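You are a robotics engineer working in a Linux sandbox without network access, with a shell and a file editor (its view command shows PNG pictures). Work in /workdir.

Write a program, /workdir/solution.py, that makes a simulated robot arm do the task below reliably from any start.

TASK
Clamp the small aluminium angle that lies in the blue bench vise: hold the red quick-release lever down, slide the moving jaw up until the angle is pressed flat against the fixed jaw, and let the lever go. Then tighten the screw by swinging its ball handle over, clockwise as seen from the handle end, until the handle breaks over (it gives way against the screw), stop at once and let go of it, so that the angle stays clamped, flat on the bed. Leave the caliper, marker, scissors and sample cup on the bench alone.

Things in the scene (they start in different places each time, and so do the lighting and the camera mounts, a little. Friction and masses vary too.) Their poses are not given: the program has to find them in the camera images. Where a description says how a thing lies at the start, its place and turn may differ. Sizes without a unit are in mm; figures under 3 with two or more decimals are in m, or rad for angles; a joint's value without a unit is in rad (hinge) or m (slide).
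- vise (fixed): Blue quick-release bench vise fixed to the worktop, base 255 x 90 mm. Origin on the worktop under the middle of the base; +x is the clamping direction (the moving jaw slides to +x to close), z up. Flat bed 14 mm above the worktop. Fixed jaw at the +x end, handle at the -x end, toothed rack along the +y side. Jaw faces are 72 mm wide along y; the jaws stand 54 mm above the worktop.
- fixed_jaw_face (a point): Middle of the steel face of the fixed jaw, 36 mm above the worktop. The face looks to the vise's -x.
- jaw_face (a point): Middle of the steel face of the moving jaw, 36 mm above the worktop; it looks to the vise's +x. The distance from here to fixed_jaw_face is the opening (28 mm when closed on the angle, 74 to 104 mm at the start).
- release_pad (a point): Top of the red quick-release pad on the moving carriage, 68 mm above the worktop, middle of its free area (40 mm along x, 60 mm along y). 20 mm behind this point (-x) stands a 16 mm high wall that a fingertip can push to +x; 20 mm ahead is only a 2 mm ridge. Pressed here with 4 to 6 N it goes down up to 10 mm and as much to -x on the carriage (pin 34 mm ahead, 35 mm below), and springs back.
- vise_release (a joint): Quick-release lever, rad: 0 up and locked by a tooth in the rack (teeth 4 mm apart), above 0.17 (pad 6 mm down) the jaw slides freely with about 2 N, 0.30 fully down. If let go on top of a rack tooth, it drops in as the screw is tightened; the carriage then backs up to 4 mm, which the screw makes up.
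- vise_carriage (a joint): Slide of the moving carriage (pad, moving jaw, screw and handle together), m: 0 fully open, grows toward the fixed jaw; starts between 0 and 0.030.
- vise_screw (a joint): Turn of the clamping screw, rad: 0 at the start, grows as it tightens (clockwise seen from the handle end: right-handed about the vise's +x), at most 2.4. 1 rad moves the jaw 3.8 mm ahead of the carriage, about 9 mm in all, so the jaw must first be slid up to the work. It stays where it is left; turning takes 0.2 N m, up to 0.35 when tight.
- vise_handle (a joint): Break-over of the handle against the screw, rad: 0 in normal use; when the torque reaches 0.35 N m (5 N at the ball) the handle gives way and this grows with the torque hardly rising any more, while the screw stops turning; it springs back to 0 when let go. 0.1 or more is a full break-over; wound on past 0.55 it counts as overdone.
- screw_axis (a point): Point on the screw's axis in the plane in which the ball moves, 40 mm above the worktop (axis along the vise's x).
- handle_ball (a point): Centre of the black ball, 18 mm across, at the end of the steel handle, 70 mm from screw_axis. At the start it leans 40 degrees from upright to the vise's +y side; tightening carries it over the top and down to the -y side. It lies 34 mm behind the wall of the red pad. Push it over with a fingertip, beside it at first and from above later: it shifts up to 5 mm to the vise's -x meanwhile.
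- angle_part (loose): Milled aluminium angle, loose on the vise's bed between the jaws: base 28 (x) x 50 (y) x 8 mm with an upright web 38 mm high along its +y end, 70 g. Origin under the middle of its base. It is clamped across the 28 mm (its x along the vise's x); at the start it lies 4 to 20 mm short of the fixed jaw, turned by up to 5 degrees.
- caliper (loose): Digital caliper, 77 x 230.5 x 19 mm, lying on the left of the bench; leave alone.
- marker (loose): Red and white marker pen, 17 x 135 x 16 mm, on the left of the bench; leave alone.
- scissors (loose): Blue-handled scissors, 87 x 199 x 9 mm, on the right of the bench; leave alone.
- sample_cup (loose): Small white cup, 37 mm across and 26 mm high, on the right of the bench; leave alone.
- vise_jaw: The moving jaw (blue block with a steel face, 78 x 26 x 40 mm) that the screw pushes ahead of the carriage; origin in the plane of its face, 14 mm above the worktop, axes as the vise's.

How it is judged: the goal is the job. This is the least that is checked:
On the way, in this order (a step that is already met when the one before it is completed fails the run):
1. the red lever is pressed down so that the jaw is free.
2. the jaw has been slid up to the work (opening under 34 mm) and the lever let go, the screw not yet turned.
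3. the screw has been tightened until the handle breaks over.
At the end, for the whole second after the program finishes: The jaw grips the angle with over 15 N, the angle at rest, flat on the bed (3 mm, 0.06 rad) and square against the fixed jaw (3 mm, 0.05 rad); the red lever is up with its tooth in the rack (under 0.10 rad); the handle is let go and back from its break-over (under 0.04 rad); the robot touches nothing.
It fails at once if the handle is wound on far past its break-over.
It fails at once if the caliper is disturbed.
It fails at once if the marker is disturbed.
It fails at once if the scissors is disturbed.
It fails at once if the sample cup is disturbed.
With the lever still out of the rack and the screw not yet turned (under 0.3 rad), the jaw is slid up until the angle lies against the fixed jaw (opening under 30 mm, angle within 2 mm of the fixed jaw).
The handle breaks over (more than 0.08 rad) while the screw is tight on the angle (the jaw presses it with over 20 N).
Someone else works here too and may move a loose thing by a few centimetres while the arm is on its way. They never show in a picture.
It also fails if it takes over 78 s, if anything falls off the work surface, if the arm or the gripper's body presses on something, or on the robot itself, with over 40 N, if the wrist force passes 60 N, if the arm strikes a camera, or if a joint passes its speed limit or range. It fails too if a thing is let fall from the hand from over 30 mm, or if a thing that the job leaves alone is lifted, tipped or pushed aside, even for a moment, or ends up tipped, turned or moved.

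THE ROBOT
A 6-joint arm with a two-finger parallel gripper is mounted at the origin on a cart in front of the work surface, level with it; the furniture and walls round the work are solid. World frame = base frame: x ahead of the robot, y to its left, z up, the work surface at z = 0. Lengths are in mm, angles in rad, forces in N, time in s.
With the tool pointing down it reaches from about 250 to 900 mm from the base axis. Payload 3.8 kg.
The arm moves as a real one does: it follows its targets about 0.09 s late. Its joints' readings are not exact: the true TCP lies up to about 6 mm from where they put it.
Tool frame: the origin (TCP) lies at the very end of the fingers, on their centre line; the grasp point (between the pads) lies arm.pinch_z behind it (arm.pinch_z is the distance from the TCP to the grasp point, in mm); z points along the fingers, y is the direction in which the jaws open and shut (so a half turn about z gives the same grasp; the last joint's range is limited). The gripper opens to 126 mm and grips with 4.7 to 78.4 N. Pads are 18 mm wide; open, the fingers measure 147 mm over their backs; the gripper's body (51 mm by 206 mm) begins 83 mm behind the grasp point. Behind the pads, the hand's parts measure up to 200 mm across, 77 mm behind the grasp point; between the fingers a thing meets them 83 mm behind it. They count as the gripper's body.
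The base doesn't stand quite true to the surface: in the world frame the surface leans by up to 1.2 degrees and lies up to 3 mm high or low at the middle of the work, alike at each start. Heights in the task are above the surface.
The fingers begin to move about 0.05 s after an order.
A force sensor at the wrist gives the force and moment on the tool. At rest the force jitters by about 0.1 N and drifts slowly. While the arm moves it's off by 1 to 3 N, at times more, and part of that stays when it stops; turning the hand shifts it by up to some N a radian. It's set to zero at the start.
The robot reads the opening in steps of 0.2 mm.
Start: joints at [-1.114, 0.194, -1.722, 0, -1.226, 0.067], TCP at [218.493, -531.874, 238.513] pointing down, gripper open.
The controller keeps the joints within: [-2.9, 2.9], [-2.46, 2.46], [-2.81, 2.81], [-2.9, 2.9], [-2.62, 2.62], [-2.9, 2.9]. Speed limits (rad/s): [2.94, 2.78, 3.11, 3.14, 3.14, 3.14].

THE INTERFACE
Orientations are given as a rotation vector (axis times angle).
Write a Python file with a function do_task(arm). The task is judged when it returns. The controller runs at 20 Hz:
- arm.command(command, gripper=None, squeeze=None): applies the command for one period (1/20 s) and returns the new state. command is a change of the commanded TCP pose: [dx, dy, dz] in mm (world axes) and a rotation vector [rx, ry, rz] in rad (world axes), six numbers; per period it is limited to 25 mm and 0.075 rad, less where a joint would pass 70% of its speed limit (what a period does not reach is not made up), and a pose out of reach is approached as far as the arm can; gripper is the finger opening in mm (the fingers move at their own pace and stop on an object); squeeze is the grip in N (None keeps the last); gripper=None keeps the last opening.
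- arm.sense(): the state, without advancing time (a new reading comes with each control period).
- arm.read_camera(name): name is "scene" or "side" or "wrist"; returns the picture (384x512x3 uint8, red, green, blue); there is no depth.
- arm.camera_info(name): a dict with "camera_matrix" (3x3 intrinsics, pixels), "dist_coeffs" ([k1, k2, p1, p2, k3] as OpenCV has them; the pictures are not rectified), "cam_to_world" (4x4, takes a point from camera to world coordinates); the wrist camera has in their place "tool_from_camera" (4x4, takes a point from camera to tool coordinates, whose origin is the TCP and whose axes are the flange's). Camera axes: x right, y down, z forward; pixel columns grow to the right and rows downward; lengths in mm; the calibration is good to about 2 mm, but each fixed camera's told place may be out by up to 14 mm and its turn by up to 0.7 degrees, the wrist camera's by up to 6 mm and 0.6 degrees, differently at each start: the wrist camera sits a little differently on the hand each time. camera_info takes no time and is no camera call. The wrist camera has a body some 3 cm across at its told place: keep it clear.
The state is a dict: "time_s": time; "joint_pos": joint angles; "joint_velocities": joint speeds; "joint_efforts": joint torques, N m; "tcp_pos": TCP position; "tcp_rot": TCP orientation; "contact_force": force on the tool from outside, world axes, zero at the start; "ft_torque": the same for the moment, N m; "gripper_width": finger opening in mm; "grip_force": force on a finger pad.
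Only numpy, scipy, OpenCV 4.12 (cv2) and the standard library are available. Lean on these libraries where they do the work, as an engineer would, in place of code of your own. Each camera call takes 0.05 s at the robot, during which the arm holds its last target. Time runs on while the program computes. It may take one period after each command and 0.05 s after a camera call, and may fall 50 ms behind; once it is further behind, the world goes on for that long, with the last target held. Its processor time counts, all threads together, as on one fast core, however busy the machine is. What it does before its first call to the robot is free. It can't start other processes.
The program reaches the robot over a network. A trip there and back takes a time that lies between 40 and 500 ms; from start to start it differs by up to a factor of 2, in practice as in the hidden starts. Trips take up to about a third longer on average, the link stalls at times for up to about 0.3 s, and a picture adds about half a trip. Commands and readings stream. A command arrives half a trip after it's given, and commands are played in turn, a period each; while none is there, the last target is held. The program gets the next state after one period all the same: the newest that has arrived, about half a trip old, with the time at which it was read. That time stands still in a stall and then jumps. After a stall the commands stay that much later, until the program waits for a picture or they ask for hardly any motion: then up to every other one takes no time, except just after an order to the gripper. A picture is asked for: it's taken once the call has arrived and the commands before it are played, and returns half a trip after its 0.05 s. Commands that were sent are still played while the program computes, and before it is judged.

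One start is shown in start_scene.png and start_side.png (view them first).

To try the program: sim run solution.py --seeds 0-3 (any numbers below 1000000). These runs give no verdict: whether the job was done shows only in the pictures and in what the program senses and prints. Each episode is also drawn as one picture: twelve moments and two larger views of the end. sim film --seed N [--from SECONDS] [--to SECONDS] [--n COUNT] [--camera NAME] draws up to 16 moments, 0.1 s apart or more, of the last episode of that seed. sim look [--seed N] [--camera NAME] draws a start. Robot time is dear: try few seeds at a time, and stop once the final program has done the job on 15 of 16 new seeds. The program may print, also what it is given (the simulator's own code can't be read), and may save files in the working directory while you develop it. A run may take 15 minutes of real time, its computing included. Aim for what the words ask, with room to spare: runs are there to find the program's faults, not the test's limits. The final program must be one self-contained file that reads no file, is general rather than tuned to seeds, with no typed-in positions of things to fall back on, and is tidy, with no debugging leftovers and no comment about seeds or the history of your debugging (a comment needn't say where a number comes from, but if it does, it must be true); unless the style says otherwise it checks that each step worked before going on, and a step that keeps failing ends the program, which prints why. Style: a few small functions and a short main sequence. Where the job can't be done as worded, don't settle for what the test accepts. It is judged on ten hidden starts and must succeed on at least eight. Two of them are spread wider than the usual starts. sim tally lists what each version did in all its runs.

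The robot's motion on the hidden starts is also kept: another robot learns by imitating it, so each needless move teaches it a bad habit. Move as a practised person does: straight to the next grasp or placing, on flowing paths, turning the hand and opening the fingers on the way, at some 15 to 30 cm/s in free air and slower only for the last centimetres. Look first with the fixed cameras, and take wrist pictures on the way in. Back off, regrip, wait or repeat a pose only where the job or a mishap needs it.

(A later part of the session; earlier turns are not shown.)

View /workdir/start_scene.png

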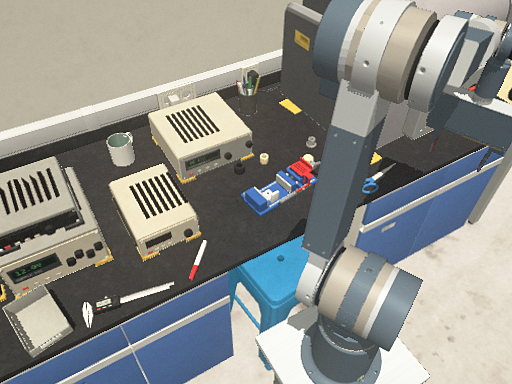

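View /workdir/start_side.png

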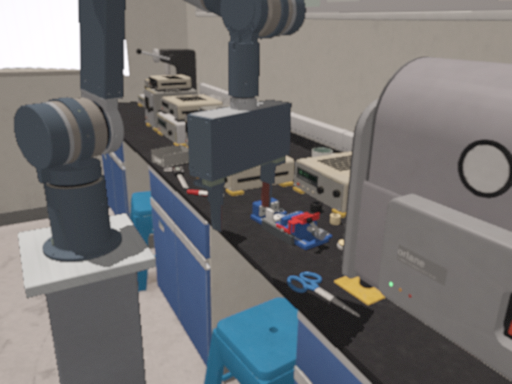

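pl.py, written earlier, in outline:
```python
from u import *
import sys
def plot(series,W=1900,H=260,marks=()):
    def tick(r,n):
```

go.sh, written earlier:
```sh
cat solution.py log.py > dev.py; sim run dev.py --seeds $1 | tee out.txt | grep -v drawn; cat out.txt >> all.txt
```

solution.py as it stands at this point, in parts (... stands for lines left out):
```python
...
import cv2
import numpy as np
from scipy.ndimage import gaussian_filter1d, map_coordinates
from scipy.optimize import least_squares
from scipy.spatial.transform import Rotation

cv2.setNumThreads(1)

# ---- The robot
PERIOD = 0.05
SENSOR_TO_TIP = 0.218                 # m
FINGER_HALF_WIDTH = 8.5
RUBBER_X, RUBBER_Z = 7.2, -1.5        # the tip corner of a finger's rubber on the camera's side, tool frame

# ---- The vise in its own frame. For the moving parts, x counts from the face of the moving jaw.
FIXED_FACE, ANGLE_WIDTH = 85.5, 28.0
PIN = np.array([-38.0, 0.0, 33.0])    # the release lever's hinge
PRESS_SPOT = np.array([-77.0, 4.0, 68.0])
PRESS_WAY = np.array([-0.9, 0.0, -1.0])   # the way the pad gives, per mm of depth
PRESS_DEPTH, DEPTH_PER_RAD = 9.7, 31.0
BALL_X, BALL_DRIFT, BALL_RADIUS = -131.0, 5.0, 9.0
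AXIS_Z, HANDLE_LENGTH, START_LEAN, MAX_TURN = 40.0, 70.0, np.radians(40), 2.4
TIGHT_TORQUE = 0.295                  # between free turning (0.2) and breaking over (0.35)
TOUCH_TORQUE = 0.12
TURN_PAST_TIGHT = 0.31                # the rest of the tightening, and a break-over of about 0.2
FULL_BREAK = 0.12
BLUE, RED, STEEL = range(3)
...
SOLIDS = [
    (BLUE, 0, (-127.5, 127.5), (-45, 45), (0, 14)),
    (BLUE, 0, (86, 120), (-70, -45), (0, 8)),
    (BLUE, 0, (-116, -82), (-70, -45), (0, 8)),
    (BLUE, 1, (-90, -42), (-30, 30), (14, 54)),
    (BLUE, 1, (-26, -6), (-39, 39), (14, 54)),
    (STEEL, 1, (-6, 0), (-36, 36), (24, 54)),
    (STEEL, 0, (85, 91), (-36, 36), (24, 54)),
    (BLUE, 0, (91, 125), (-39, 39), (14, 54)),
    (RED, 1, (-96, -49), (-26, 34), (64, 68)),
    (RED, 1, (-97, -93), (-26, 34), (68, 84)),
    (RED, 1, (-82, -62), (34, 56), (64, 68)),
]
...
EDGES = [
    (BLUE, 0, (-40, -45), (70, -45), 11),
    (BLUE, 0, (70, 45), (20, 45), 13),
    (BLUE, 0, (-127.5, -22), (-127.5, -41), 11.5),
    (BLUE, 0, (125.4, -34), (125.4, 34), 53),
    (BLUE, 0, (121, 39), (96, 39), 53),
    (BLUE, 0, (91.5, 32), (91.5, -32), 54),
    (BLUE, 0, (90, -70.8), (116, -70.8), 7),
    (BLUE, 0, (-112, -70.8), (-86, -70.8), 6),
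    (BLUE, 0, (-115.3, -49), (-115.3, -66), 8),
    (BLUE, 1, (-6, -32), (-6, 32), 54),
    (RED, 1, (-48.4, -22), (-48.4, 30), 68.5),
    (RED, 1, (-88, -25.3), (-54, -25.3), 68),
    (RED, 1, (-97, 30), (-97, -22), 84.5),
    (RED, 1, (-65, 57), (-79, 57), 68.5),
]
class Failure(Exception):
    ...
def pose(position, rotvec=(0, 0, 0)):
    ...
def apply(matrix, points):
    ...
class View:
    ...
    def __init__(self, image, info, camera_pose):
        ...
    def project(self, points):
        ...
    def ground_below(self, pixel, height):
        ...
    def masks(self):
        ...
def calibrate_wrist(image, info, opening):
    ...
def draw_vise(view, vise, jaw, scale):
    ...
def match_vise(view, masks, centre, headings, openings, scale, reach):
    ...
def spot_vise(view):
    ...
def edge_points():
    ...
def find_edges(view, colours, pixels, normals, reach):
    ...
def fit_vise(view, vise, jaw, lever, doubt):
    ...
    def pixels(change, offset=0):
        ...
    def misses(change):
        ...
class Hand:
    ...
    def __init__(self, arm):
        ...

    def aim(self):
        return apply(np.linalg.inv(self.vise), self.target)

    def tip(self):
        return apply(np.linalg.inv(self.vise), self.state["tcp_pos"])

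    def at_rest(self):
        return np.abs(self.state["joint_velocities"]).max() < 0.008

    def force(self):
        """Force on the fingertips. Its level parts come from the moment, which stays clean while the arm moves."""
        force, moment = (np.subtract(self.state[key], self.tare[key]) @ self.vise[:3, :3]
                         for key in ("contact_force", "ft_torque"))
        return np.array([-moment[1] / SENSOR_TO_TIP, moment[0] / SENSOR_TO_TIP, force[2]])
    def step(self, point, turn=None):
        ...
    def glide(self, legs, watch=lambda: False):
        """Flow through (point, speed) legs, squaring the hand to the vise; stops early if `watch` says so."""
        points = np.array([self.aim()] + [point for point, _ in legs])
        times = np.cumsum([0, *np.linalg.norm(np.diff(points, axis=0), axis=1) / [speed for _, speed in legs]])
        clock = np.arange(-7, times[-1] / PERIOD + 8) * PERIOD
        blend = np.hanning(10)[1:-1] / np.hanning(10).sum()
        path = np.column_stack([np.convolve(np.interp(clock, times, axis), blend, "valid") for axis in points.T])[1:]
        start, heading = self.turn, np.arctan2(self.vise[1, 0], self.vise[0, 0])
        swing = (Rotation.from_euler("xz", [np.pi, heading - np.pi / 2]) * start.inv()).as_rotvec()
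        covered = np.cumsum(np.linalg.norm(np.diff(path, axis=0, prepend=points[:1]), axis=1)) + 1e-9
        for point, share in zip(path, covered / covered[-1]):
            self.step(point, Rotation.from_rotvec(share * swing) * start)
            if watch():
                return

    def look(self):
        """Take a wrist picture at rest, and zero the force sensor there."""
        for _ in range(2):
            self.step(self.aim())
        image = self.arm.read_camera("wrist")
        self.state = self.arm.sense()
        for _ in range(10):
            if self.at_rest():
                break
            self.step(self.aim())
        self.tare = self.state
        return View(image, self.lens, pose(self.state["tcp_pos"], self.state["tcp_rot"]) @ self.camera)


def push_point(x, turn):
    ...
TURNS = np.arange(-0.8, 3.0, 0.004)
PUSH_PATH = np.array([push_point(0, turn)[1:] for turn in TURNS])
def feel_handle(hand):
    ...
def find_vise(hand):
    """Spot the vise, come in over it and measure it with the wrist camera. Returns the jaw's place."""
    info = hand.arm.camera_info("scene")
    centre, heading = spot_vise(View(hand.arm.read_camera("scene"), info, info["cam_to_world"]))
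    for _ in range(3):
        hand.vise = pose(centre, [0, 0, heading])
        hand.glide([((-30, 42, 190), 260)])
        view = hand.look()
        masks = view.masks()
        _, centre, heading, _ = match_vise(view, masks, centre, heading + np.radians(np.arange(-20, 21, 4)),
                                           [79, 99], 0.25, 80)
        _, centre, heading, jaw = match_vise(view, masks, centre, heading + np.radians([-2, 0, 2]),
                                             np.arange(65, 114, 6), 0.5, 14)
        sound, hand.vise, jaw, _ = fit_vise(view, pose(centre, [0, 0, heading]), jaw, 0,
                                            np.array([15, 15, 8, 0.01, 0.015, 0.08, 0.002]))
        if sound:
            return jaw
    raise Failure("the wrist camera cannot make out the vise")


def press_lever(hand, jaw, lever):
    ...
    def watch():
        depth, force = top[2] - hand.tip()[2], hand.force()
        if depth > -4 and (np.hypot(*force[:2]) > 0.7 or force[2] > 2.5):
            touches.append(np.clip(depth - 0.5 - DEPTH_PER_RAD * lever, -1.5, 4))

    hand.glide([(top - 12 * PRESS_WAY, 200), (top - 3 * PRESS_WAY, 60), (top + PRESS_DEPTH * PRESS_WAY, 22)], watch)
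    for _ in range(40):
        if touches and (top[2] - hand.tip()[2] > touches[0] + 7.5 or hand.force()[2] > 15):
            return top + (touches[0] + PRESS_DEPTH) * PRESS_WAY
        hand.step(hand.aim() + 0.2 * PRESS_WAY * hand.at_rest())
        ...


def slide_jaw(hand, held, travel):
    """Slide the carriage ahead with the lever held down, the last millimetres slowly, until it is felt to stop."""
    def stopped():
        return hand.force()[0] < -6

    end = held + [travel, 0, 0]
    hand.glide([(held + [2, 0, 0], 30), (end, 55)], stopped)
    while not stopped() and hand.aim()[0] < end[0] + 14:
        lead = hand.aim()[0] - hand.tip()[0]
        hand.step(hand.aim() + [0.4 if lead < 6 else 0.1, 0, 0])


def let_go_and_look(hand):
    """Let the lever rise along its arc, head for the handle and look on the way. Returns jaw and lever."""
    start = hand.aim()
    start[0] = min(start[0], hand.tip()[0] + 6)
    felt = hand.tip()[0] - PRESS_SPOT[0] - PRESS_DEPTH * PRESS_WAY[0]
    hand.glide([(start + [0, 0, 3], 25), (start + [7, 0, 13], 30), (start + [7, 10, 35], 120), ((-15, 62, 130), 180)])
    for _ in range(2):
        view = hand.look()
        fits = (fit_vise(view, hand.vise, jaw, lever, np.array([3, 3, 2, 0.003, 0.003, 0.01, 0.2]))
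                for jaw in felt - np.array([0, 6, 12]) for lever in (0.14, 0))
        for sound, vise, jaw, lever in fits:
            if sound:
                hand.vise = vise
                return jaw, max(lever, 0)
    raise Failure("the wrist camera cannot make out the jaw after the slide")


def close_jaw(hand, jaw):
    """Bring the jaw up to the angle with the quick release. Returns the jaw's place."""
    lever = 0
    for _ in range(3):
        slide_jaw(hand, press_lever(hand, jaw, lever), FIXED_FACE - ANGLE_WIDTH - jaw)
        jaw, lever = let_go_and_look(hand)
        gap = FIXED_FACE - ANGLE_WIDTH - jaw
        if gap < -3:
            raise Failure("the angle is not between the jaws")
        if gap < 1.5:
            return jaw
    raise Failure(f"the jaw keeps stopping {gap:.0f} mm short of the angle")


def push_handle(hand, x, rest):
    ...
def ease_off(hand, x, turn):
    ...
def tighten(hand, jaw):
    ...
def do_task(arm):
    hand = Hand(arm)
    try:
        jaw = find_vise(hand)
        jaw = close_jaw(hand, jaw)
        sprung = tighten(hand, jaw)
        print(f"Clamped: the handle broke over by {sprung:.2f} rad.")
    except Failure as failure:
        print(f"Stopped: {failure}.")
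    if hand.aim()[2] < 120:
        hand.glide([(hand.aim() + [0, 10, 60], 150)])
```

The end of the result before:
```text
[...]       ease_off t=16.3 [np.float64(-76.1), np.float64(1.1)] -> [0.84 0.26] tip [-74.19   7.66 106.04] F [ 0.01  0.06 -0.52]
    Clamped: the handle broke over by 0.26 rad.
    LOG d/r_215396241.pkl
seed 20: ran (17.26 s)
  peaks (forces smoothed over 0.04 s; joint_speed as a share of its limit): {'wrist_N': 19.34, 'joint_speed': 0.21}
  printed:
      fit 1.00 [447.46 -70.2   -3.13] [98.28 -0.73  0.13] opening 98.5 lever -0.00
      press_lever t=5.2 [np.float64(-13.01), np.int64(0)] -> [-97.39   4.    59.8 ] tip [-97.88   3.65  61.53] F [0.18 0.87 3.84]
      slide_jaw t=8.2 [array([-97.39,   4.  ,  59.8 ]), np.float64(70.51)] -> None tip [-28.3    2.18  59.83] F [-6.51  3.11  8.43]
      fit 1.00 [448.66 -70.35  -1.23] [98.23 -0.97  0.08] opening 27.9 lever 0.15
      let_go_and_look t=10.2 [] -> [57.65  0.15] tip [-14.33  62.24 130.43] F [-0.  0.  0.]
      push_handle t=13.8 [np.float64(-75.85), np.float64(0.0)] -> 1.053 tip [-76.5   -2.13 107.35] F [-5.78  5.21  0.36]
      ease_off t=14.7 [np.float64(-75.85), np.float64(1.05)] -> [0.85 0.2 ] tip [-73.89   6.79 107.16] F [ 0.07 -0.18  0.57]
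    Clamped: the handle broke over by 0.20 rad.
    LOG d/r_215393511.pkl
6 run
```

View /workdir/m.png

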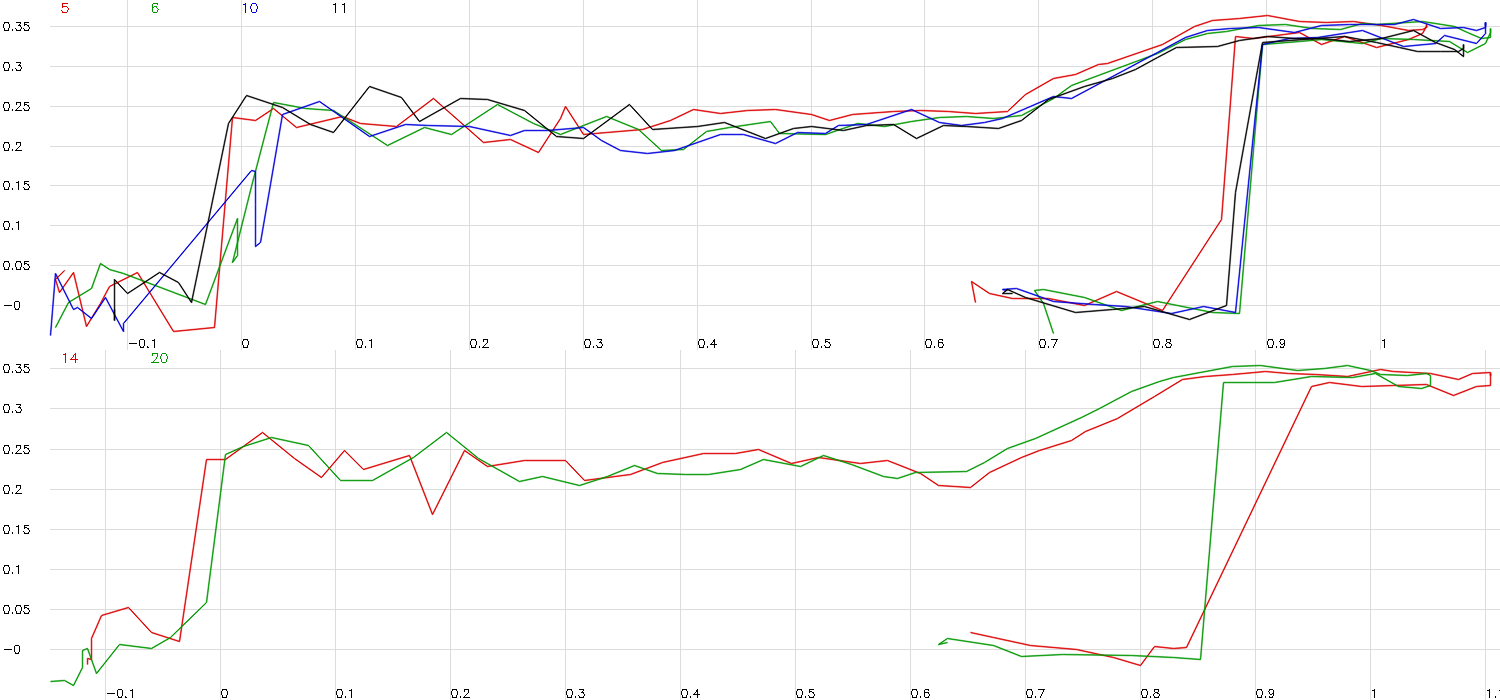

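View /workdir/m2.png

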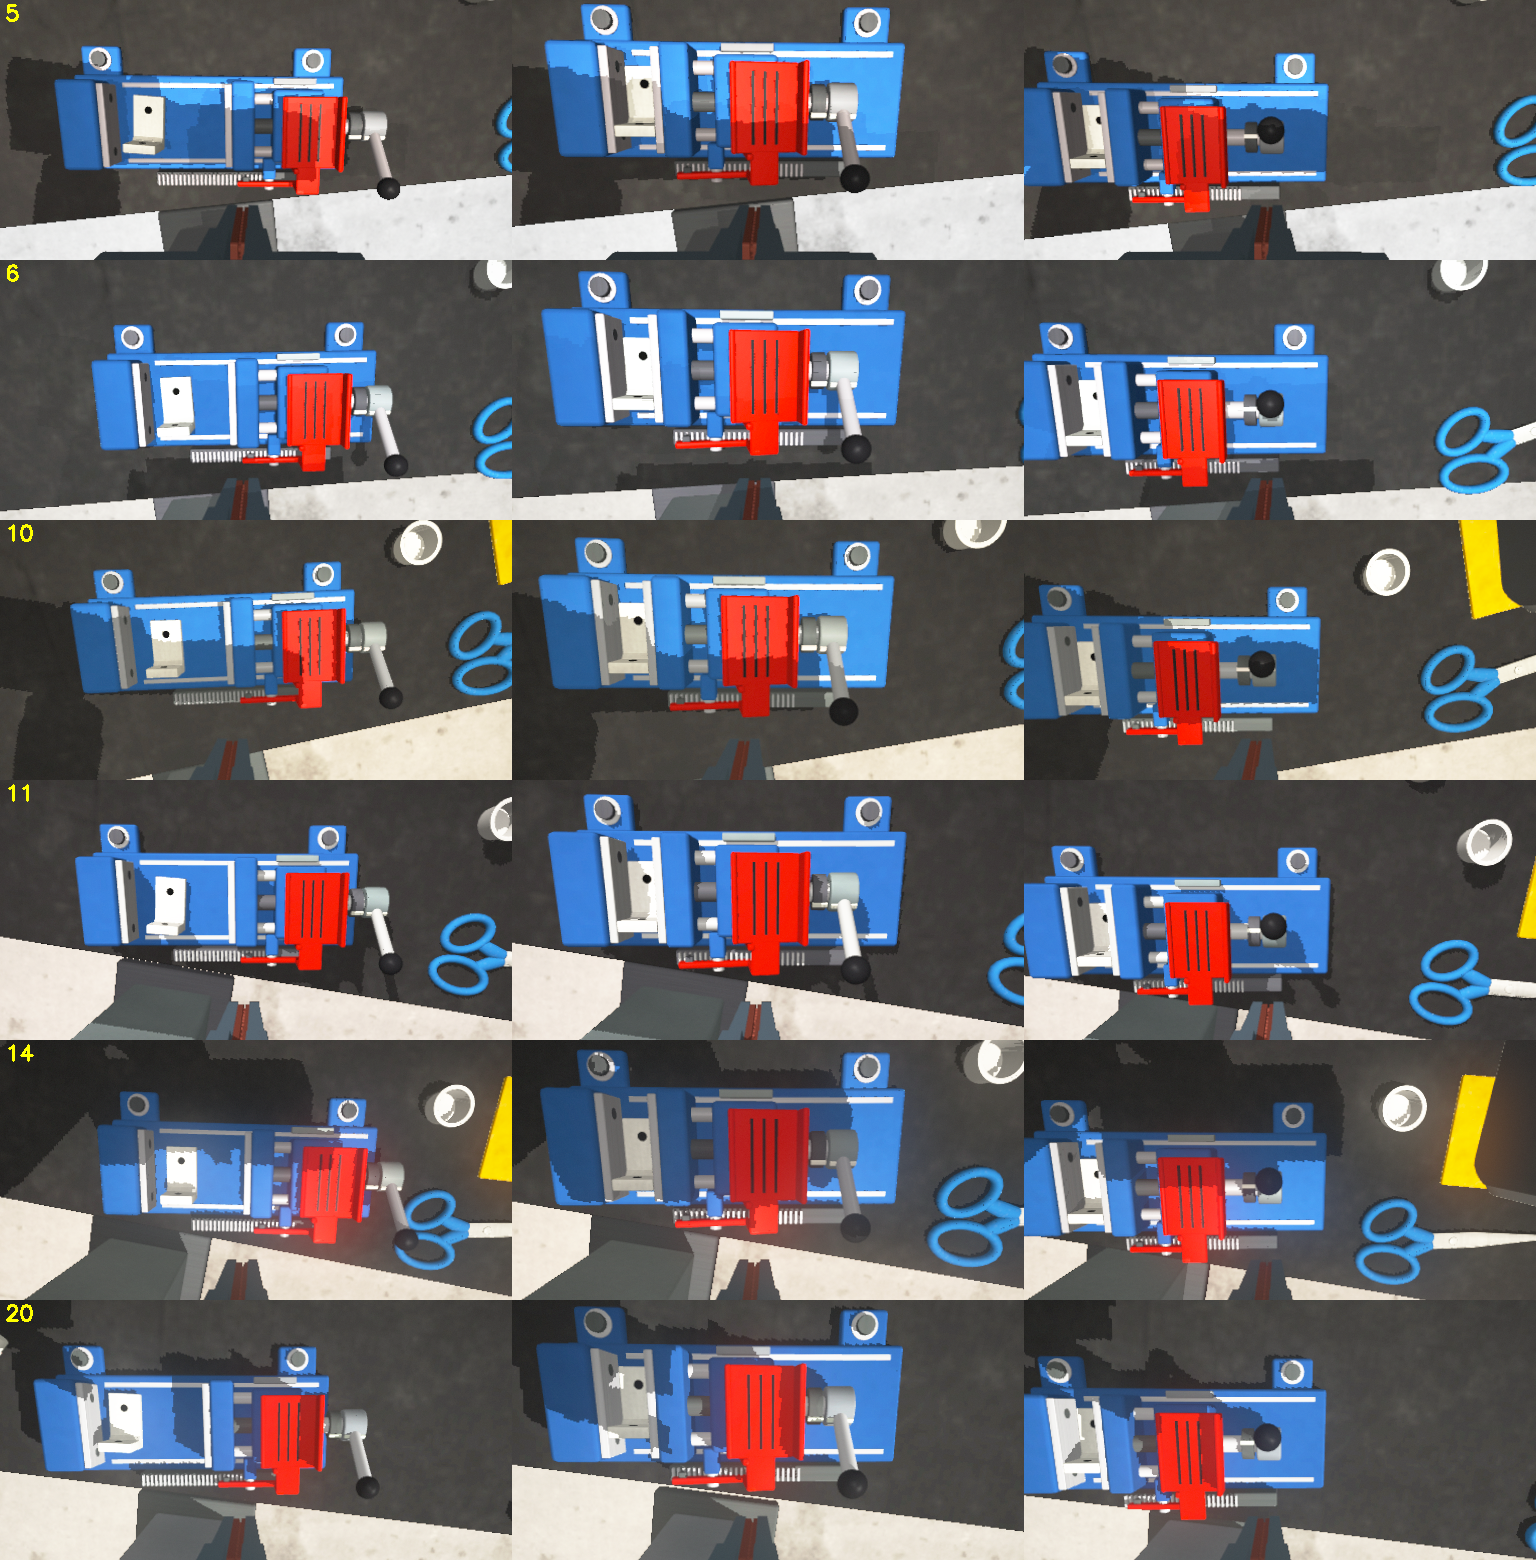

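```bash
cd /workdir; python3 -c "
from pl import *
np.set_printoptions(precision=2)
for f in ('d/r_215396241.pkl','d/r_215367726.pkl','d/r_215393511.pkl'):
  L,d=load(f); print(f, (L['M'][0][4]-L['I'][0][2]['tool_from_camera'])[:3,3])
  I=L['I'][2]; print(I[5],I[3]['time_s'],I[3]['tcp_pos'],I[3]['joint_velocities'],I[4],L['M'][0][1])
  for k in range(I[4]-3,I[4]+3): print('   ',L['S'][k]['time_s'],L['S'][k]['tcp_pos'],L['S'][k]['cmd'],L['S'][k]['tcp_rot']*100)
  for k in range(L['M'][1][1]-14,L['M'][1][1]+16): print('%.2f'%d['t'][k],d['c'][k],d['p'][k],d['F'][k],d['T'][k])
"; python3 pl.py d/r_215396241.pkl
```

View /workdir/m.png

```text
d/r_215396241.pkl [ 2.27 -2.21  2.18]
2.225 2.4583 [ 413.6  -249.35  192.46] [ 0.    0.01 -0.01  0.    0.01 -0.  ] 36 38
    2.1167 [ 405.42 -263.55  196.49] [ 412.8  -248.52  190.  ] [313.07  22.75   0.66]
    2.175 [ 410.75 -256.26  196.24] [ 412.8  -248.52  190.  ] [312.53  28.11   0.93]
    2.225 [ 413.62 -252.42  196.04] [ 412.8  -248.52  190.  ] [312.18  30.94   1.13]
    2.5083 [ 413.37 -249.25  191.96] [ 412.8  -248.52  190.  ] [312.29  32.97   0.36]
    2.5667 [ 413.27 -249.19  191.61] [ 412.8  -248.52  190.  ] [312.31  32.98   0.29]
    2.6083 [ 413.21 -249.17  191.45] [ 412.88 -248.63  189.78] [312.33  32.98   0.26]
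3.97 [-79.34   4.    65.56] [-76.18   4.55  69.67] [2.2  1.55 2.91] [ 0.3  -0.32  0.  ]
4.01 [-80.07   4.    64.74] [-76.91   4.38  69.28] [1.45 1.1  2.73] [ 0.28 -0.33  0.01]
4.07 [-80.81   4.    63.92] [-77.88   4.29  68.48] [1.2  2.32 3.01] [ 0.51 -0.23  0.01]
4.12 [-81.54   4.    63.11] [-78.69   4.25  67.68] [0.32 4.24 4.19] [ 0.72 -0.06  0.02]
4.16 [-82.28   4.    62.29] [-79.43   4.21  67.01] [0.19 5.04 5.09] [0.88 0.01 0.02]
4.21 [-83.02   4.    61.47] [-80.28   4.21  66.11] [-0.5   5.03  5.2 ] [1.02 0.1  0.03]
4.26 [-83.74   4.    60.67] [-81.13   4.2   65.22] [-0.09  6.15  5.58] [1.13 0.19 0.03]
4.31 [-84.41   4.    59.92] [-81.92   4.21  64.31] [-1.24  5.1   5.52] [1.12 0.2  0.03]
4.35 [-84.99   4.    59.28] [-82.57   4.23  63.6 ] [-0.31  4.65  4.85] [1.08 0.16 0.03]
4.42 [-85.42   4.    58.8 ] [-83.53   4.23  62.48] [0.14 4.54 4.37] [0.99 0.06 0.02]
4.45 [-85.68   4.    58.51] [-83.96   4.25  61.91] [0.38 4.08 4.79] [ 0.95 -0.    0.02]
4.50 [-85.82   4.    58.36] [-84.59   4.26  61.08] [0.64 4.24 5.51] [ 0.9  -0.09  0.02]
4.56 [-85.86   4.    58.31] [-85.25   4.27  60.22] [0.68 4.16 4.89] [ 0.89 -0.13  0.02]
4.60 [-85.87   4.    58.3 ] [-85.59   4.28  59.84] [ 1.69  5.57 13.12] [ 1.12 -0.4   0.03]
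4.66 [-85.83   4.    58.32] [-86.08   4.18  59.72] [ 1.42  8.22 15.73] [ 1.77 -0.38  0.04]
4.72 [-85.67   4.    58.39] [-86.41   4.16  59.74] [ 1.29  8.82 15.27] [ 1.95 -0.37  0.06]
4.77 [-85.26   4.    58.55] [-86.49   4.17  59.76] [ 1.62  8.24 14.93] [ 1.77 -0.41  0.05]
4.82 [-84.47   4.    58.81] [-86.49   4.18  59.77] [ 1.54  8.11 14.77] [ 1.76 -0.38  0.05]
4.87 [-83.2    4.    59.12] [-86.5    4.18  59.76] [ 1.46  8.3  14.83] [ 1.76 -0.38  0.05]
4.91 [-81.44   4.    59.42] [-86.5    4.18  59.76] [ 1.52  8.25 14.78] [ 1.75 -0.38  0.04]
4.96 [-79.25   4.    59.63] [-86.5    4.18  59.77] [ 1.43  8.3  14.88] [ 1.76 -0.38  0.05]
5.02 [-76.77   4.    59.75] [-86.49   4.19  59.76] [ 1.57  8.18 14.88] [ 1.75 -0.38  0.05]
5.07 [-74.11   4.    59.79] [-86.48   4.2   59.75] [ 1.33  8.   14.62] [ 1.78 -0.38  0.06]
5.11 [-71.37   4.    59.8 ] [-86.44   4.23  59.74] [-0.93  6.93 16.05] [1.64 0.02 0.05]
5.16 [-68.62   4.    59.8 ] [-85.82   4.18  59.73] [-2.88  8.76 16.77] [1.97 0.43 0.06]
5.21 [-65.87   4.    59.8 ] [-84.16   4.23  59.77] [-2.46  7.79 16.76] [1.62 0.42 0.05]
5.26 [-63.12   4.    59.8 ] [-81.78   4.22  59.81] [-2.86  6.98 15.46] [1.42 0.39 0.05]
5.31 [-60.37   4.    59.8 ] [-79.01   4.23  59.81] [-2.41  6.43 14.98] [1.3  0.38 0.05]
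5.35 [-57.62   4.    59.8 ] [-76.65   4.21  59.86] [-2.87  5.54 15.19] [1.26 0.36 0.06]
5.41 [-54.87   4.    59.8 ] [-73.29   4.16  59.88] [-2.43  6.42 14.93] [1.26 0.35 0.04]
d/r_215367726.pkl [ 4.22 -3.22 -1.15]
2.3667 2.6083 [ 404.19 -199.48  192.63] [ 0.    0.02 -0.01 -0.    0.   -0.  ] 39 43
    2.2583 [ 399.64 -209.32  195.07] [ 403.32 -198.85  190.  ] [313.24  21.44   0.61]
    2.3167 [ 403.24 -203.4   194.88] [ 403.32 -198.85  190.  ] [312.89  25.1    0.86]
    2.3667 [ 404.81 -200.79  194.69] [ 403.32 -198.85  190.  ] [312.71  26.75   0.99]
    2.6583 [ 403.99 -199.4   192.1 ] [ 403.32 -198.85  190.  ] [312.8   27.55   0.48]
    2.6917 [ 403.91 -199.36  191.83] [ 403.32 -198.85  190.  ] [312.83  27.55   0.41]
    2.7583 [ 403.77 -199.32  191.42] [ 403.32 -198.85  190.  ] [312.86  27.56   0.3 ]
4.21 [-83.5    4.    66.06] [-76.87   3.6   76.55] [ 0.29  0.89 -0.77] [-0.03  0.02  0.01]
4.26 [-84.23   4.    65.24] [-78.91   3.39  74.36] [ 0.96  0.11 -1.2 ] [-0.02  0.03  0.  ]
4.28 [-84.97   4.    64.42] [-79.63   3.47  73.3 ] [ 0.31  0.79 -1.38] [0.   0.05 0.  ]
4.36 [-85.7   4.   63.6] [-80.91   3.94  70.58] [ 0.26 -0.75 -0.71] [0.01 0.02 0.01]
4.42 [-86.44   4.    62.79] [-81.76   4.25  69.19] [ 0.88 -0.54  2.29] [-0.12 -0.1  -0.01]
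4.46 [-87.17   4.    61.97] [-82.4    4.2   68.59] [0.77 1.03 3.49] [ 0.11 -0.02  0.  ]
4.51 [-87.91   4.    61.15] [-83.09   4.17  67.96] [1.44 1.82 3.2 ] [ 0.27 -0.17  0.01]
4.54 [-88.63   4.    60.35] [-83.53   4.17  67.51] [1.87 1.87 3.21] [ 0.36 -0.15  0.03]
4.62 [-89.27   4.    59.64] [-84.62   4.12  66.35] [0.43 3.56 3.81] [0.6  0.03 0.03]
4.67 [-89.8    4.    59.05] [-85.39   4.1   65.51] [0.26 3.53 4.46] [0.69 0.1  0.03]
4.71 [-90.16   4.    58.65] [-86.02   4.11  64.76] [-0.32  3.82  4.6 ] [0.73 0.13 0.04]
4.76 [-90.37   4.    58.42] [-86.77   4.09  63.88] [0.33 3.77 4.31] [0.76 0.1  0.04]
4.79 [-90.46   4.    58.32] [-87.29   4.09  63.29] [0.55 3.64 4.69] [0.76 0.08 0.03]
4.87 [-90.48   4.    58.3 ] [-88.33   4.1   61.92] [0.46 3.31 4.48] [ 0.71 -0.03  0.03]
4.91 [-90.44   4.    58.32] [-88.88   4.1   61.2 ] [1.22 3.32 3.58] [ 0.67 -0.12  0.03]
4.97 [-90.28   4.    58.39] [-89.59   4.11  60.28] [0.98 2.69 3.58] [ 0.58 -0.24  0.04]
5.01 [-89.87   4.    58.55] [-90.     4.11  59.71] [1.28 2.76 3.39] [ 0.48 -0.3   0.02]
5.05 [-89.08   4.    58.81] [-90.36   4.07  59.27] [1.66 2.41 3.24] [ 0.4  -0.32  0.02]
5.11 [-87.81   4.    59.12] [-90.72   3.93  58.96] [2.09 2.33 3.62] [ 0.35 -0.33  0.02]
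5.16 [-86.04   4.    59.42] [-90.83   3.87  58.9 ] [1.96 2.04 3.34] [ 0.38 -0.33  0.02]
5.21 [-83.86   4.    59.63] [-90.84   3.88  58.9 ] [2.01 2.27 3.49] [ 0.37 -0.32  0.02]
5.26 [-81.37   4.    59.75] [-90.85   3.88  58.9 ] [1.79 2.18 3.55] [ 0.37 -0.31  0.02]
5.31 [-78.71   4.    59.79] [-90.84   3.87  58.9 ] [1.71 2.14 3.52] [ 0.37 -0.32  0.02]
5.35 [-75.98   4.    59.8 ] [-90.84   3.87  58.9 ] [2.08 2.17 3.42] [ 0.39 -0.32  0.02]
5.42 [-73.23   4.    59.8 ] [-90.35   3.71  59.05] [-3.29  6.38  6.37] [1.33 0.69 0.06]
5.47 [-70.48   4.    59.8 ] [-88.62   3.74  59.28] [-1.73  5.04  4.82] [1.02 0.43 0.05]
5.50 [-67.73   4.    59.8 ] [-87.     3.83  59.46] [-1.62  3.14  5.56] [0.69 0.41 0.03]
5.57 [-64.98   4.    59.8 ] [-83.45   3.74  59.72] [-1.65  3.5   5.44] [0.8  0.42 0.04]
5.62 [-62.23   4.    59.8 ] [-80.58   3.7   59.81] [-1.52  3.94  5.5 ] [0.75 0.43 0.03]
5.66 [-59.48   4.    59.8 ] [-78.19   3.68  59.87] [-1.27  3.52  4.4 ] [0.73 0.39 0.04]
d/r_215393511.pkl [-0.27 -1.06  3.46]
2.7167 3.0833 [ 411.48 -126.39  190.84] [-0.    0.01  0.   -0.    0.   -0.  ] 44 47
    2.6167 [ 393.32 -169.78  198.71] [ 412.38 -126.35  190.  ] [313.94   0.58   1.06]
    2.6667 [ 399.01 -158.12  198.23] [ 412.38 -126.35  190.  ] [313.82   6.45   1.35]
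    2.7167 [ 403.89 -147.39  197.29] [ 412.38 -126.35  190.  ] [313.66  11.78   1.45]
    3.125 [ 411.46 -126.4   190.64] [ 412.38 -126.35  190.  ] [313.37  22.07   0.11]
    3.175 [ 411.43 -126.4   190.42] [ 412.38 -126.35  190.  ] [313.38  22.07   0.05]
    3.225 [ 411.42 -126.38  190.27] [ 412.38 -126.35  190.  ] [-313.38  -22.08   -0.01]
4.52 [-91.76   4.    66.06] [-86.75   4.57  71.47] [ 0.4  -0.84  0.03] [0.   0.   0.01]
4.53 [-92.49   4.    65.24] [-87.3    4.42  71.26] [ 1.69 -1.16  0.18] [ 0.  0. -0.]
4.58 [-93.23   4.    64.42] [-88.75   4.08  70.78] [ 0.95 -0.9  -0.81] [-0.  0. -0.]
4.68 [-93.97   4.    63.61] [-90.72   3.67  69.73] [ 0.15 -0.81 -0.58] [ 0.   -0.   -0.01]
4.73 [-94.7    4.    62.79] [-91.45   3.65  69.05] [ 0.87 -0.32  2.31] [ 0.05 -0.19  0.  ]
4.78 [-95.44   4.    61.97] [-92.18   3.59  68.29] [-0.86  1.14  4.71] [0.34 0.19 0.01]
4.83 [-96.17   4.    61.15] [-92.82   3.59  67.61] [-1.33  1.79  5.27] [0.47 0.32 0.01]
4.88 [-96.89   4.    60.36] [-93.57   3.58  66.73] [-1.52  1.32  5.1 ] [0.47 0.32 0.01]
4.93 [-97.54   4.    59.64] [-94.46   3.58  65.67] [-1.46  1.63  5.41] [0.41 0.3  0.  ]
4.98 [-98.06   4.    59.06] [-95.21   3.6   64.79] [-0.92  1.41  5.13] [0.39 0.29 0.  ]
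5.03 [-98.43   4.    58.65] [-95.92   3.62  63.93] [-1.05  1.44  4.9 ] [0.37 0.23 0.  ]
5.08 [-98.64   4.    58.42] [-96.64   3.63  63.1 ] [-0.47  1.29  4.27] [0.31 0.11 0.  ]
5.12 [-98.72   4.    58.32] [-97.21   3.65  62.38] [0.2  0.71 4.21] [0.26 0.01 0.01]
5.17 [-98.74   4.    58.3 ] [-97.88   3.65  61.53] [0.71 0.3  3.84] [ 0.2  -0.04 -0.  ]
5.21 [-98.71   4.    58.32] [-98.29   3.67  60.98] [0.12 0.75 4.28] [ 0.15 -0.06  0.  ]
5.28 [-98.55   4.    58.39] [-98.96   3.71  60.02] [ 0.43 -0.2   3.64] [ 0.04 -0.13 -0.  ]
5.33 [-98.14   4.    58.55] [-99.33   3.73  59.49] [ 0.25 -0.33  3.92] [-0.04 -0.16  0.  ]
5.38 [-97.35   4.    58.81] [-99.5    3.74  59.24] [ 0.67 -0.4   3.59] [-0.06 -0.17 -0.01]
5.44 [-96.08   4.    59.12] [-99.53   3.73  59.17] [ 0.61 -0.4   3.87] [-0.06 -0.17 -0.01]
5.48 [-94.31   4.    59.42] [-99.53   3.74  59.17] [ 0.2  -0.13  3.88] [-0.04 -0.14 -0.01]
5.53 [-92.12   4.    59.63] [-99.39   3.67  59.17] [-1.42  0.82  5.34] [0.21 0.3  0.  ]
5.58 [-89.64   4.    59.75] [-99.39   3.69  59.15] [-1.34  0.61  5.24] [ 0.19  0.26 -0.  ]
5.63 [-86.98   4.    59.79] [-99.37   3.68  59.17] [-1.07  0.55  5.2 ] [ 0.18  0.27 -0.  ]
5.68 [-84.25   4.    59.8 ] [-99.38   3.68  59.16] [-1.15  0.98  5.28] [0.19 0.27 0.  ]
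5.73 [-81.5   4.   59.8] [-99.27   3.62  59.16] [-2.26  2.18  5.86] [0.43 0.46 0.01]
5.79 [-78.75   4.    59.8 ] [-98.23   3.35  59.06] [-1.94  6.92  5.52] [1.37 0.41 0.02]
5.84 [-76.    4.   59.8] [-96.52   3.02  59.05] [-2.86  6.19  5.26] [1.44 0.52 0.03]
5.87 [-73.25   4.    59.8 ] [-95.35   3.03  59.  ] [-1.49  5.83  5.31] [1.35 0.39 0.03]
5.93 [-70.5   4.   59.8] [-91.8    3.11  59.01] [-2.3   2.98  4.7 ] [0.73 0.39 0.02]
5.98 [-67.75   4.    59.8 ] [-88.93   3.12  59.13] [-1.98  2.64  5.82] [0.48 0.38 0.02]
```

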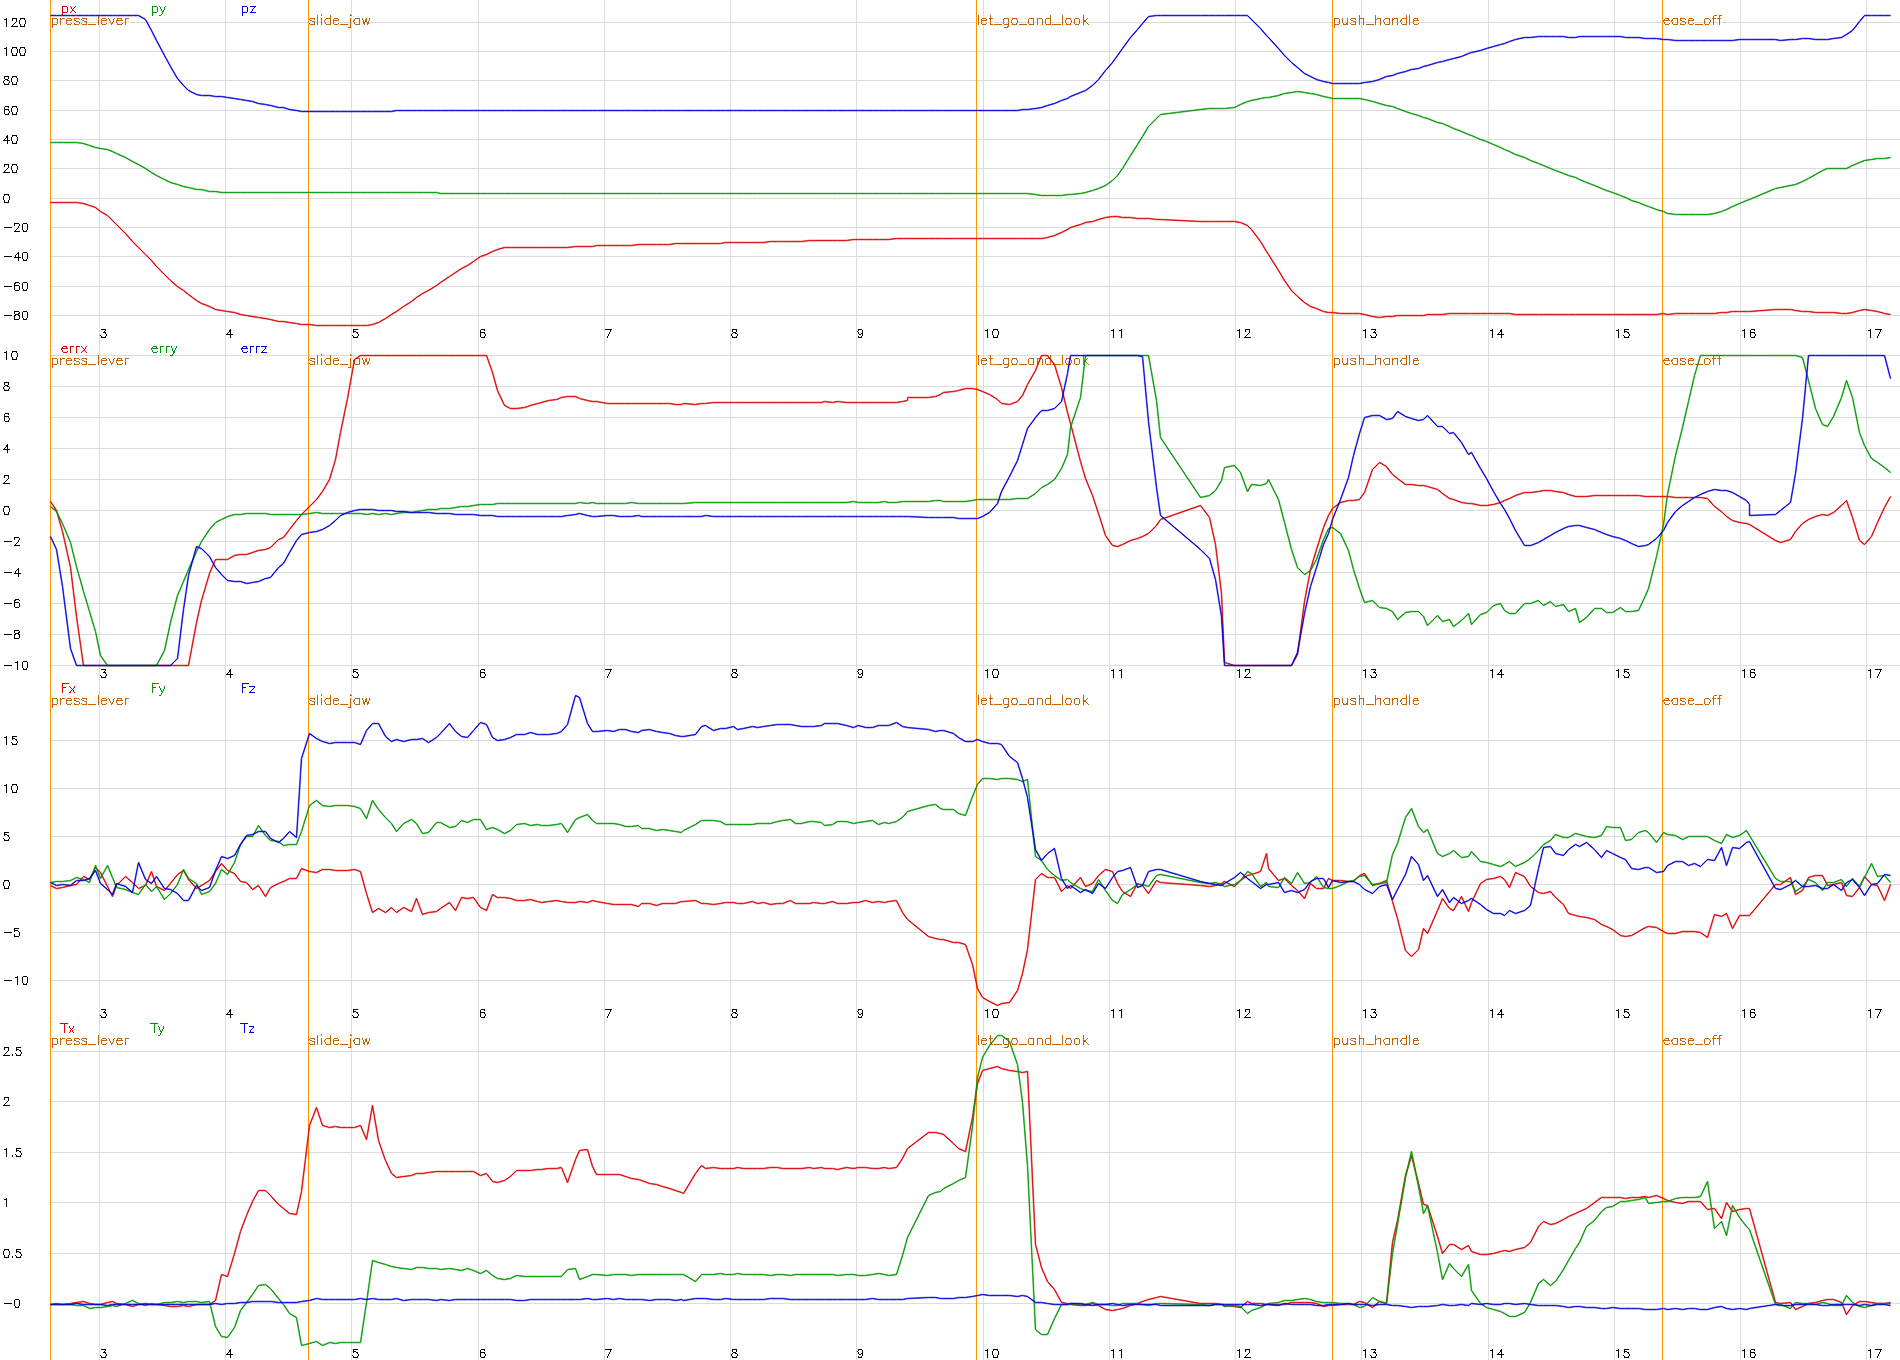

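```bash
cd /workdir; python3 - <<'E'
s=open('solution.py').read()
def rep(a,b):
    global s
    assert a in s,a
    s=s.replace(a,b)
rep("SENSOR_TO_TIP = 0.218 ","TURN_RATE = 0.9                       # the hand's top turning speed, rad/s\nSENSOR_TO_TIP = 0.218 ")
rep('''    def at_rest(self):
        return np.abs(self.state["joint_velocities"]).max() < 0.008
''','''    def joint_speed(self):
        return np.abs(self.state["joint_velocities"]).max()
''')
rep("0.2 * PRESS_WAY * hand.at_rest()","0.2 * PRESS_WAY * (hand.joint_speed() < 0.008)")
rep('''        for _ in range(2):
            self.step(self.aim())
        image''','''        for _ in range(3):
            self.step(self.aim())
        image''')
rep("            if self.at_rest():\n","            if self.joint_speed() < 0.05:\n")
rep('''        start, heading = self.turn, np.arctan2(self.vise[1, 0], self.vise[0, 0])
        swing = (Rotation.from_euler("xz", [np.pi, heading - np.pi / 2]) * start.inv()).as_rotvec()
''','')
rep('''        points = np.array([self.aim()]''','''        start, heading = self.turn, np.arctan2(self.vise[1, 0], self.vise[0, 0])
        swing = (Rotation.from_euler("xz", [np.pi, heading - np.pi / 2]) * start.inv()).as_rotvec()
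        points = np.array([self.aim()]''')
rep("        clock = np.arange","        times *= max(1, np.linalg.norm(swing) / TURN_RATE / times[-1])\n        clock = np.arange")
rep('''    end = held + [travel, 0, 0]
    hand.glide([(held + [2, 0, 0], 30), (end, 55)], stopped)
    while not stopped() and hand.aim()[0] < end[0] + 14:
        lead = hand.aim()[0] - hand.tip()[0]
        hand.step(hand.aim() + [0.4 if lead < 6 else 0.1, 0, 0])
''','''    end = held + [travel + 1.5, 0, 0]     # the arm's friction leaves the tip several mm behind its target
    hand.glide([(held + [2, 0, 0], 40), (end, 55)], stopped)
    while not stopped() and hand.aim()[0] < end[0] + 14:
        lead = hand.aim()[0] - hand.tip()[0]
        hand.step(hand.aim() + [0.3 if lead < 9 else 0.1, 0, 0])
''')
rep("hand.tip()[0] + 6)","hand.tip()[0] + 7)")
rep('''    for _ in range(3):
        slide_jaw''','''    for allowed_gap in (1.5, 4, 4):       # the carriage may drop back by a rack tooth, which the screw makes up
        slide_jaw''')
rep("if gap < 1.5:","if gap < allowed_gap:")
rep('''        print(f"Clamped: the handle broke over by {sprung:.2f} rad.")''','''        print(f"Clamped: jaw slid up to {FIXED_FACE - jaw:.1f} mm, handle broke over by {sprung:.2f} rad.")''')
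rep("    if hand.aim()[2] < 120:\n","    if hand.aim()[2] < 120:               # still down at the vise: lift clear\n")
open('solution.py','w').write(s)
E
cat > fault.py <<'E'
_sj=slide_jaw; _c=[0,0]
def slide_jaw(hand,held,travel):
    _c[0]+=1
    return _sj(hand,held,travel-27 if _c[0]==1 else travel)
_ph=push_handle
def push_handle(hand,x,rest):
    global TIGHT_TORQUE
    _c[1]+=1; TIGHT_TORQUE=0.15 if _c[1]==1 else 0.295
    return _ph(hand,x,rest)
E
cat solution.py log.py fault.py > dev_fault.py; sim run dev_fault.py --seeds 46; bash go.sh 14,26
```

```text
seed 46: ran (23.02 s, 0.18 s of it while the program computed)
  peaks (forces smoothed over 0.04 s; joint_speed as a share of its limit): {'wrist_N': 22.97, 'joint_speed': 0.18}
  printed:
      fit 1.00 [ 498.2  -195.16   -3.73] [81.2  -0.85 -0.47] opening 93.5 lever -0.00
      press_lever t=4.8 [np.float64(-8.0), np.int64(0)] -> [-93.66   4.    58.39] tip [-93.74   3.66  60.51] F [-0.9   1.55  5.38]
      slide_jaw t=8.3 [array([-93.66,   4.  ,  58.39]), np.float64(38.5)] -> None tip [-47.65   2.55  57.45] F [-1.44  2.97  5.96]
      fit 0.00 [ 497.86 -195.66   -2.8 ] [81.76 -0.84  0.71] opening 42.4 lever 0.49
      fit 1.00 [ 497.62 -195.2    -3.47] [81.21 -0.87 -0.43] opening 42.6 lever 0.00
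      let_go_and_look t=10.3 [] -> [42.88  0.  ] tip [-15.36  60.91 132.34] F [-0.  0.  0.]
      press_lever t=12.1 [np.float64(42.88), np.float64(0.0)] -> [-43.08   4.    58.04] tip [-41.99   4.1   60.1 ] F [0.96 2.21 4.04]
      slide_jaw t=13.5 [array([-43.08,   4.  ,  58.04]), np.float64(14.62)] -> None tip [-28.83   2.22  57.42] F [-7.7   7.1   9.72]
      fit 1.00 [ 497.44 -195.76   -3.42] [81.18 -0.9  -0.39] opening 28.0 lever 0.15
      let_go_and_look t=15.3 [] -> [57.46  0.15] tip [-14.16  61.   132.5 ] F [-0.  0.  0.]
      push_handle t=17.4 [np.float64(-76.04), np.float64(0.0)] -> 0.308 tip [-77.13  47.72  96.54] F [-2.52  3.1  -0.1 ]
      ease_off t=17.7 [np.float64(-76.04), np.float64(0.31)] -> [0.33 0.  ] tip [-76.92  43.1   98.51] F [-2.    2.68  2.39]
      push_handle t=19.7 [np.float64(-76.04), np.float64(0.33)] -> 1.05 tip [-76.79  -3.59 106.86] F [-3.51  5.24 -0.44]
      ease_off t=20.5 [np.float64(-76.04), np.float64(1.05)] -> [0.84 0.2 ] tip [-72.91   7.43 106.41] F [0.01 0.24 0.84]
    Clamped: jaw slid up to 28.0 mm, handle broke over by 0.20 rad.
    LOG d/r_215501295.pkl
seed 46 drawn, picture: /workdir/pics/film_13_46.png
1 run
seed 14: ran (15.88 s, 0.18 s of it while the program computed)
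  peaks (forces smoothed over 0.04 s; joint_speed as a share of its limit): {'wrist_N': 16.5, 'joint_speed': 0.17}
  printed:
      fit 1.00 [ 451.76 -237.59   -5.67] [100.62  -0.55  -0.24] opening 85.7 lever 0.00
      press_lever t=4.9 [np.float64(-0.16), np.int64(0)] -> [-84.93   4.    59.36] tip [-86.     3.93  59.66] F [-0.39  1.94  4.52]
      slide_jaw t=7.1 [array([-84.93,   4.  ,  59.36]), np.float64(57.66)] -> None tip [-28.42   3.08  59.48] F [-6.25  2.91  8.24]
      fit 1.00 [ 451.91 -238.42   -4.44] [100.63  -0.93  -0.36] opening 27.8 lever 0.15
      let_go_and_look t=8.9 [] -> [57.73  0.15] tip [-13.73  60.93 131.42] F [-0.  0.  0.]
      push_handle t=12.5 [np.float64(-75.77), np.float64(0.0)] -> 1.076 tip [-76.59  -3.83 107.14] F [-5.11  5.04  0.64]
      ease_off t=13.4 [np.float64(-75.77), np.float64(1.08)] -> [0.85 0.23] tip [-74.05   7.   106.11] F [-0.06  0.03 -0.76]
    Clamped: jaw slid up to 27.8 mm, handle broke over by 0.23 rad.
    LOG d/r_215531972.pkl
seed 26: ran (17.16 s, 0.07 s of it while the program computed)
  peaks (forces smoothed over 0.04 s; joint_speed as a share of its limit): {'wrist_N': 22.12, 'joint_speed': 0.19}
  printed:
      fit 1.00 [561.66 -44.9   -1.4 ] [102.77  -0.48  -0.24] opening 102.5 lever -0.00
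      press_lever t=5.6 [np.float64(-16.99), np.int64(0)] -> [-103.23    4.     57.73] tip [-103.26    3.69   59.66] F [-0.6  -0.32  4.64]
      slide_jaw t=8.0 [array([-103.23,    4.  ,   57.73]), np.float64(74.49)] -> None tip [-30.35   3.07  56.98] F [-7.73  4.67 11.38]
      fit 1.00 [561.45 -45.98  -1.04] [102.77  -0.92  -0.22] opening 28.0 lever 0.15
      let_go_and_look t=9.9 [] -> [57.48  0.15] tip [-13.12  60.83 132.27] F [-0.  0.  0.]
      push_handle t=13.7 [np.float64(-76.02), np.float64(0.0)] -> 1.066 tip [-76.5   -3.45 106.79] F [-5.06  5.41 -1.04]
      ease_off t=14.5 [np.float64(-76.02), np.float64(1.07)] -> [0.86 0.2 ] tip [-72.36   5.92 105.98] F [-0.46  0.29  0.25]
    Clamped: jaw slid up to 28.0 mm, handle broke over by 0.20 rad.
    LOG d/r_215532363.pkl
2 run
```

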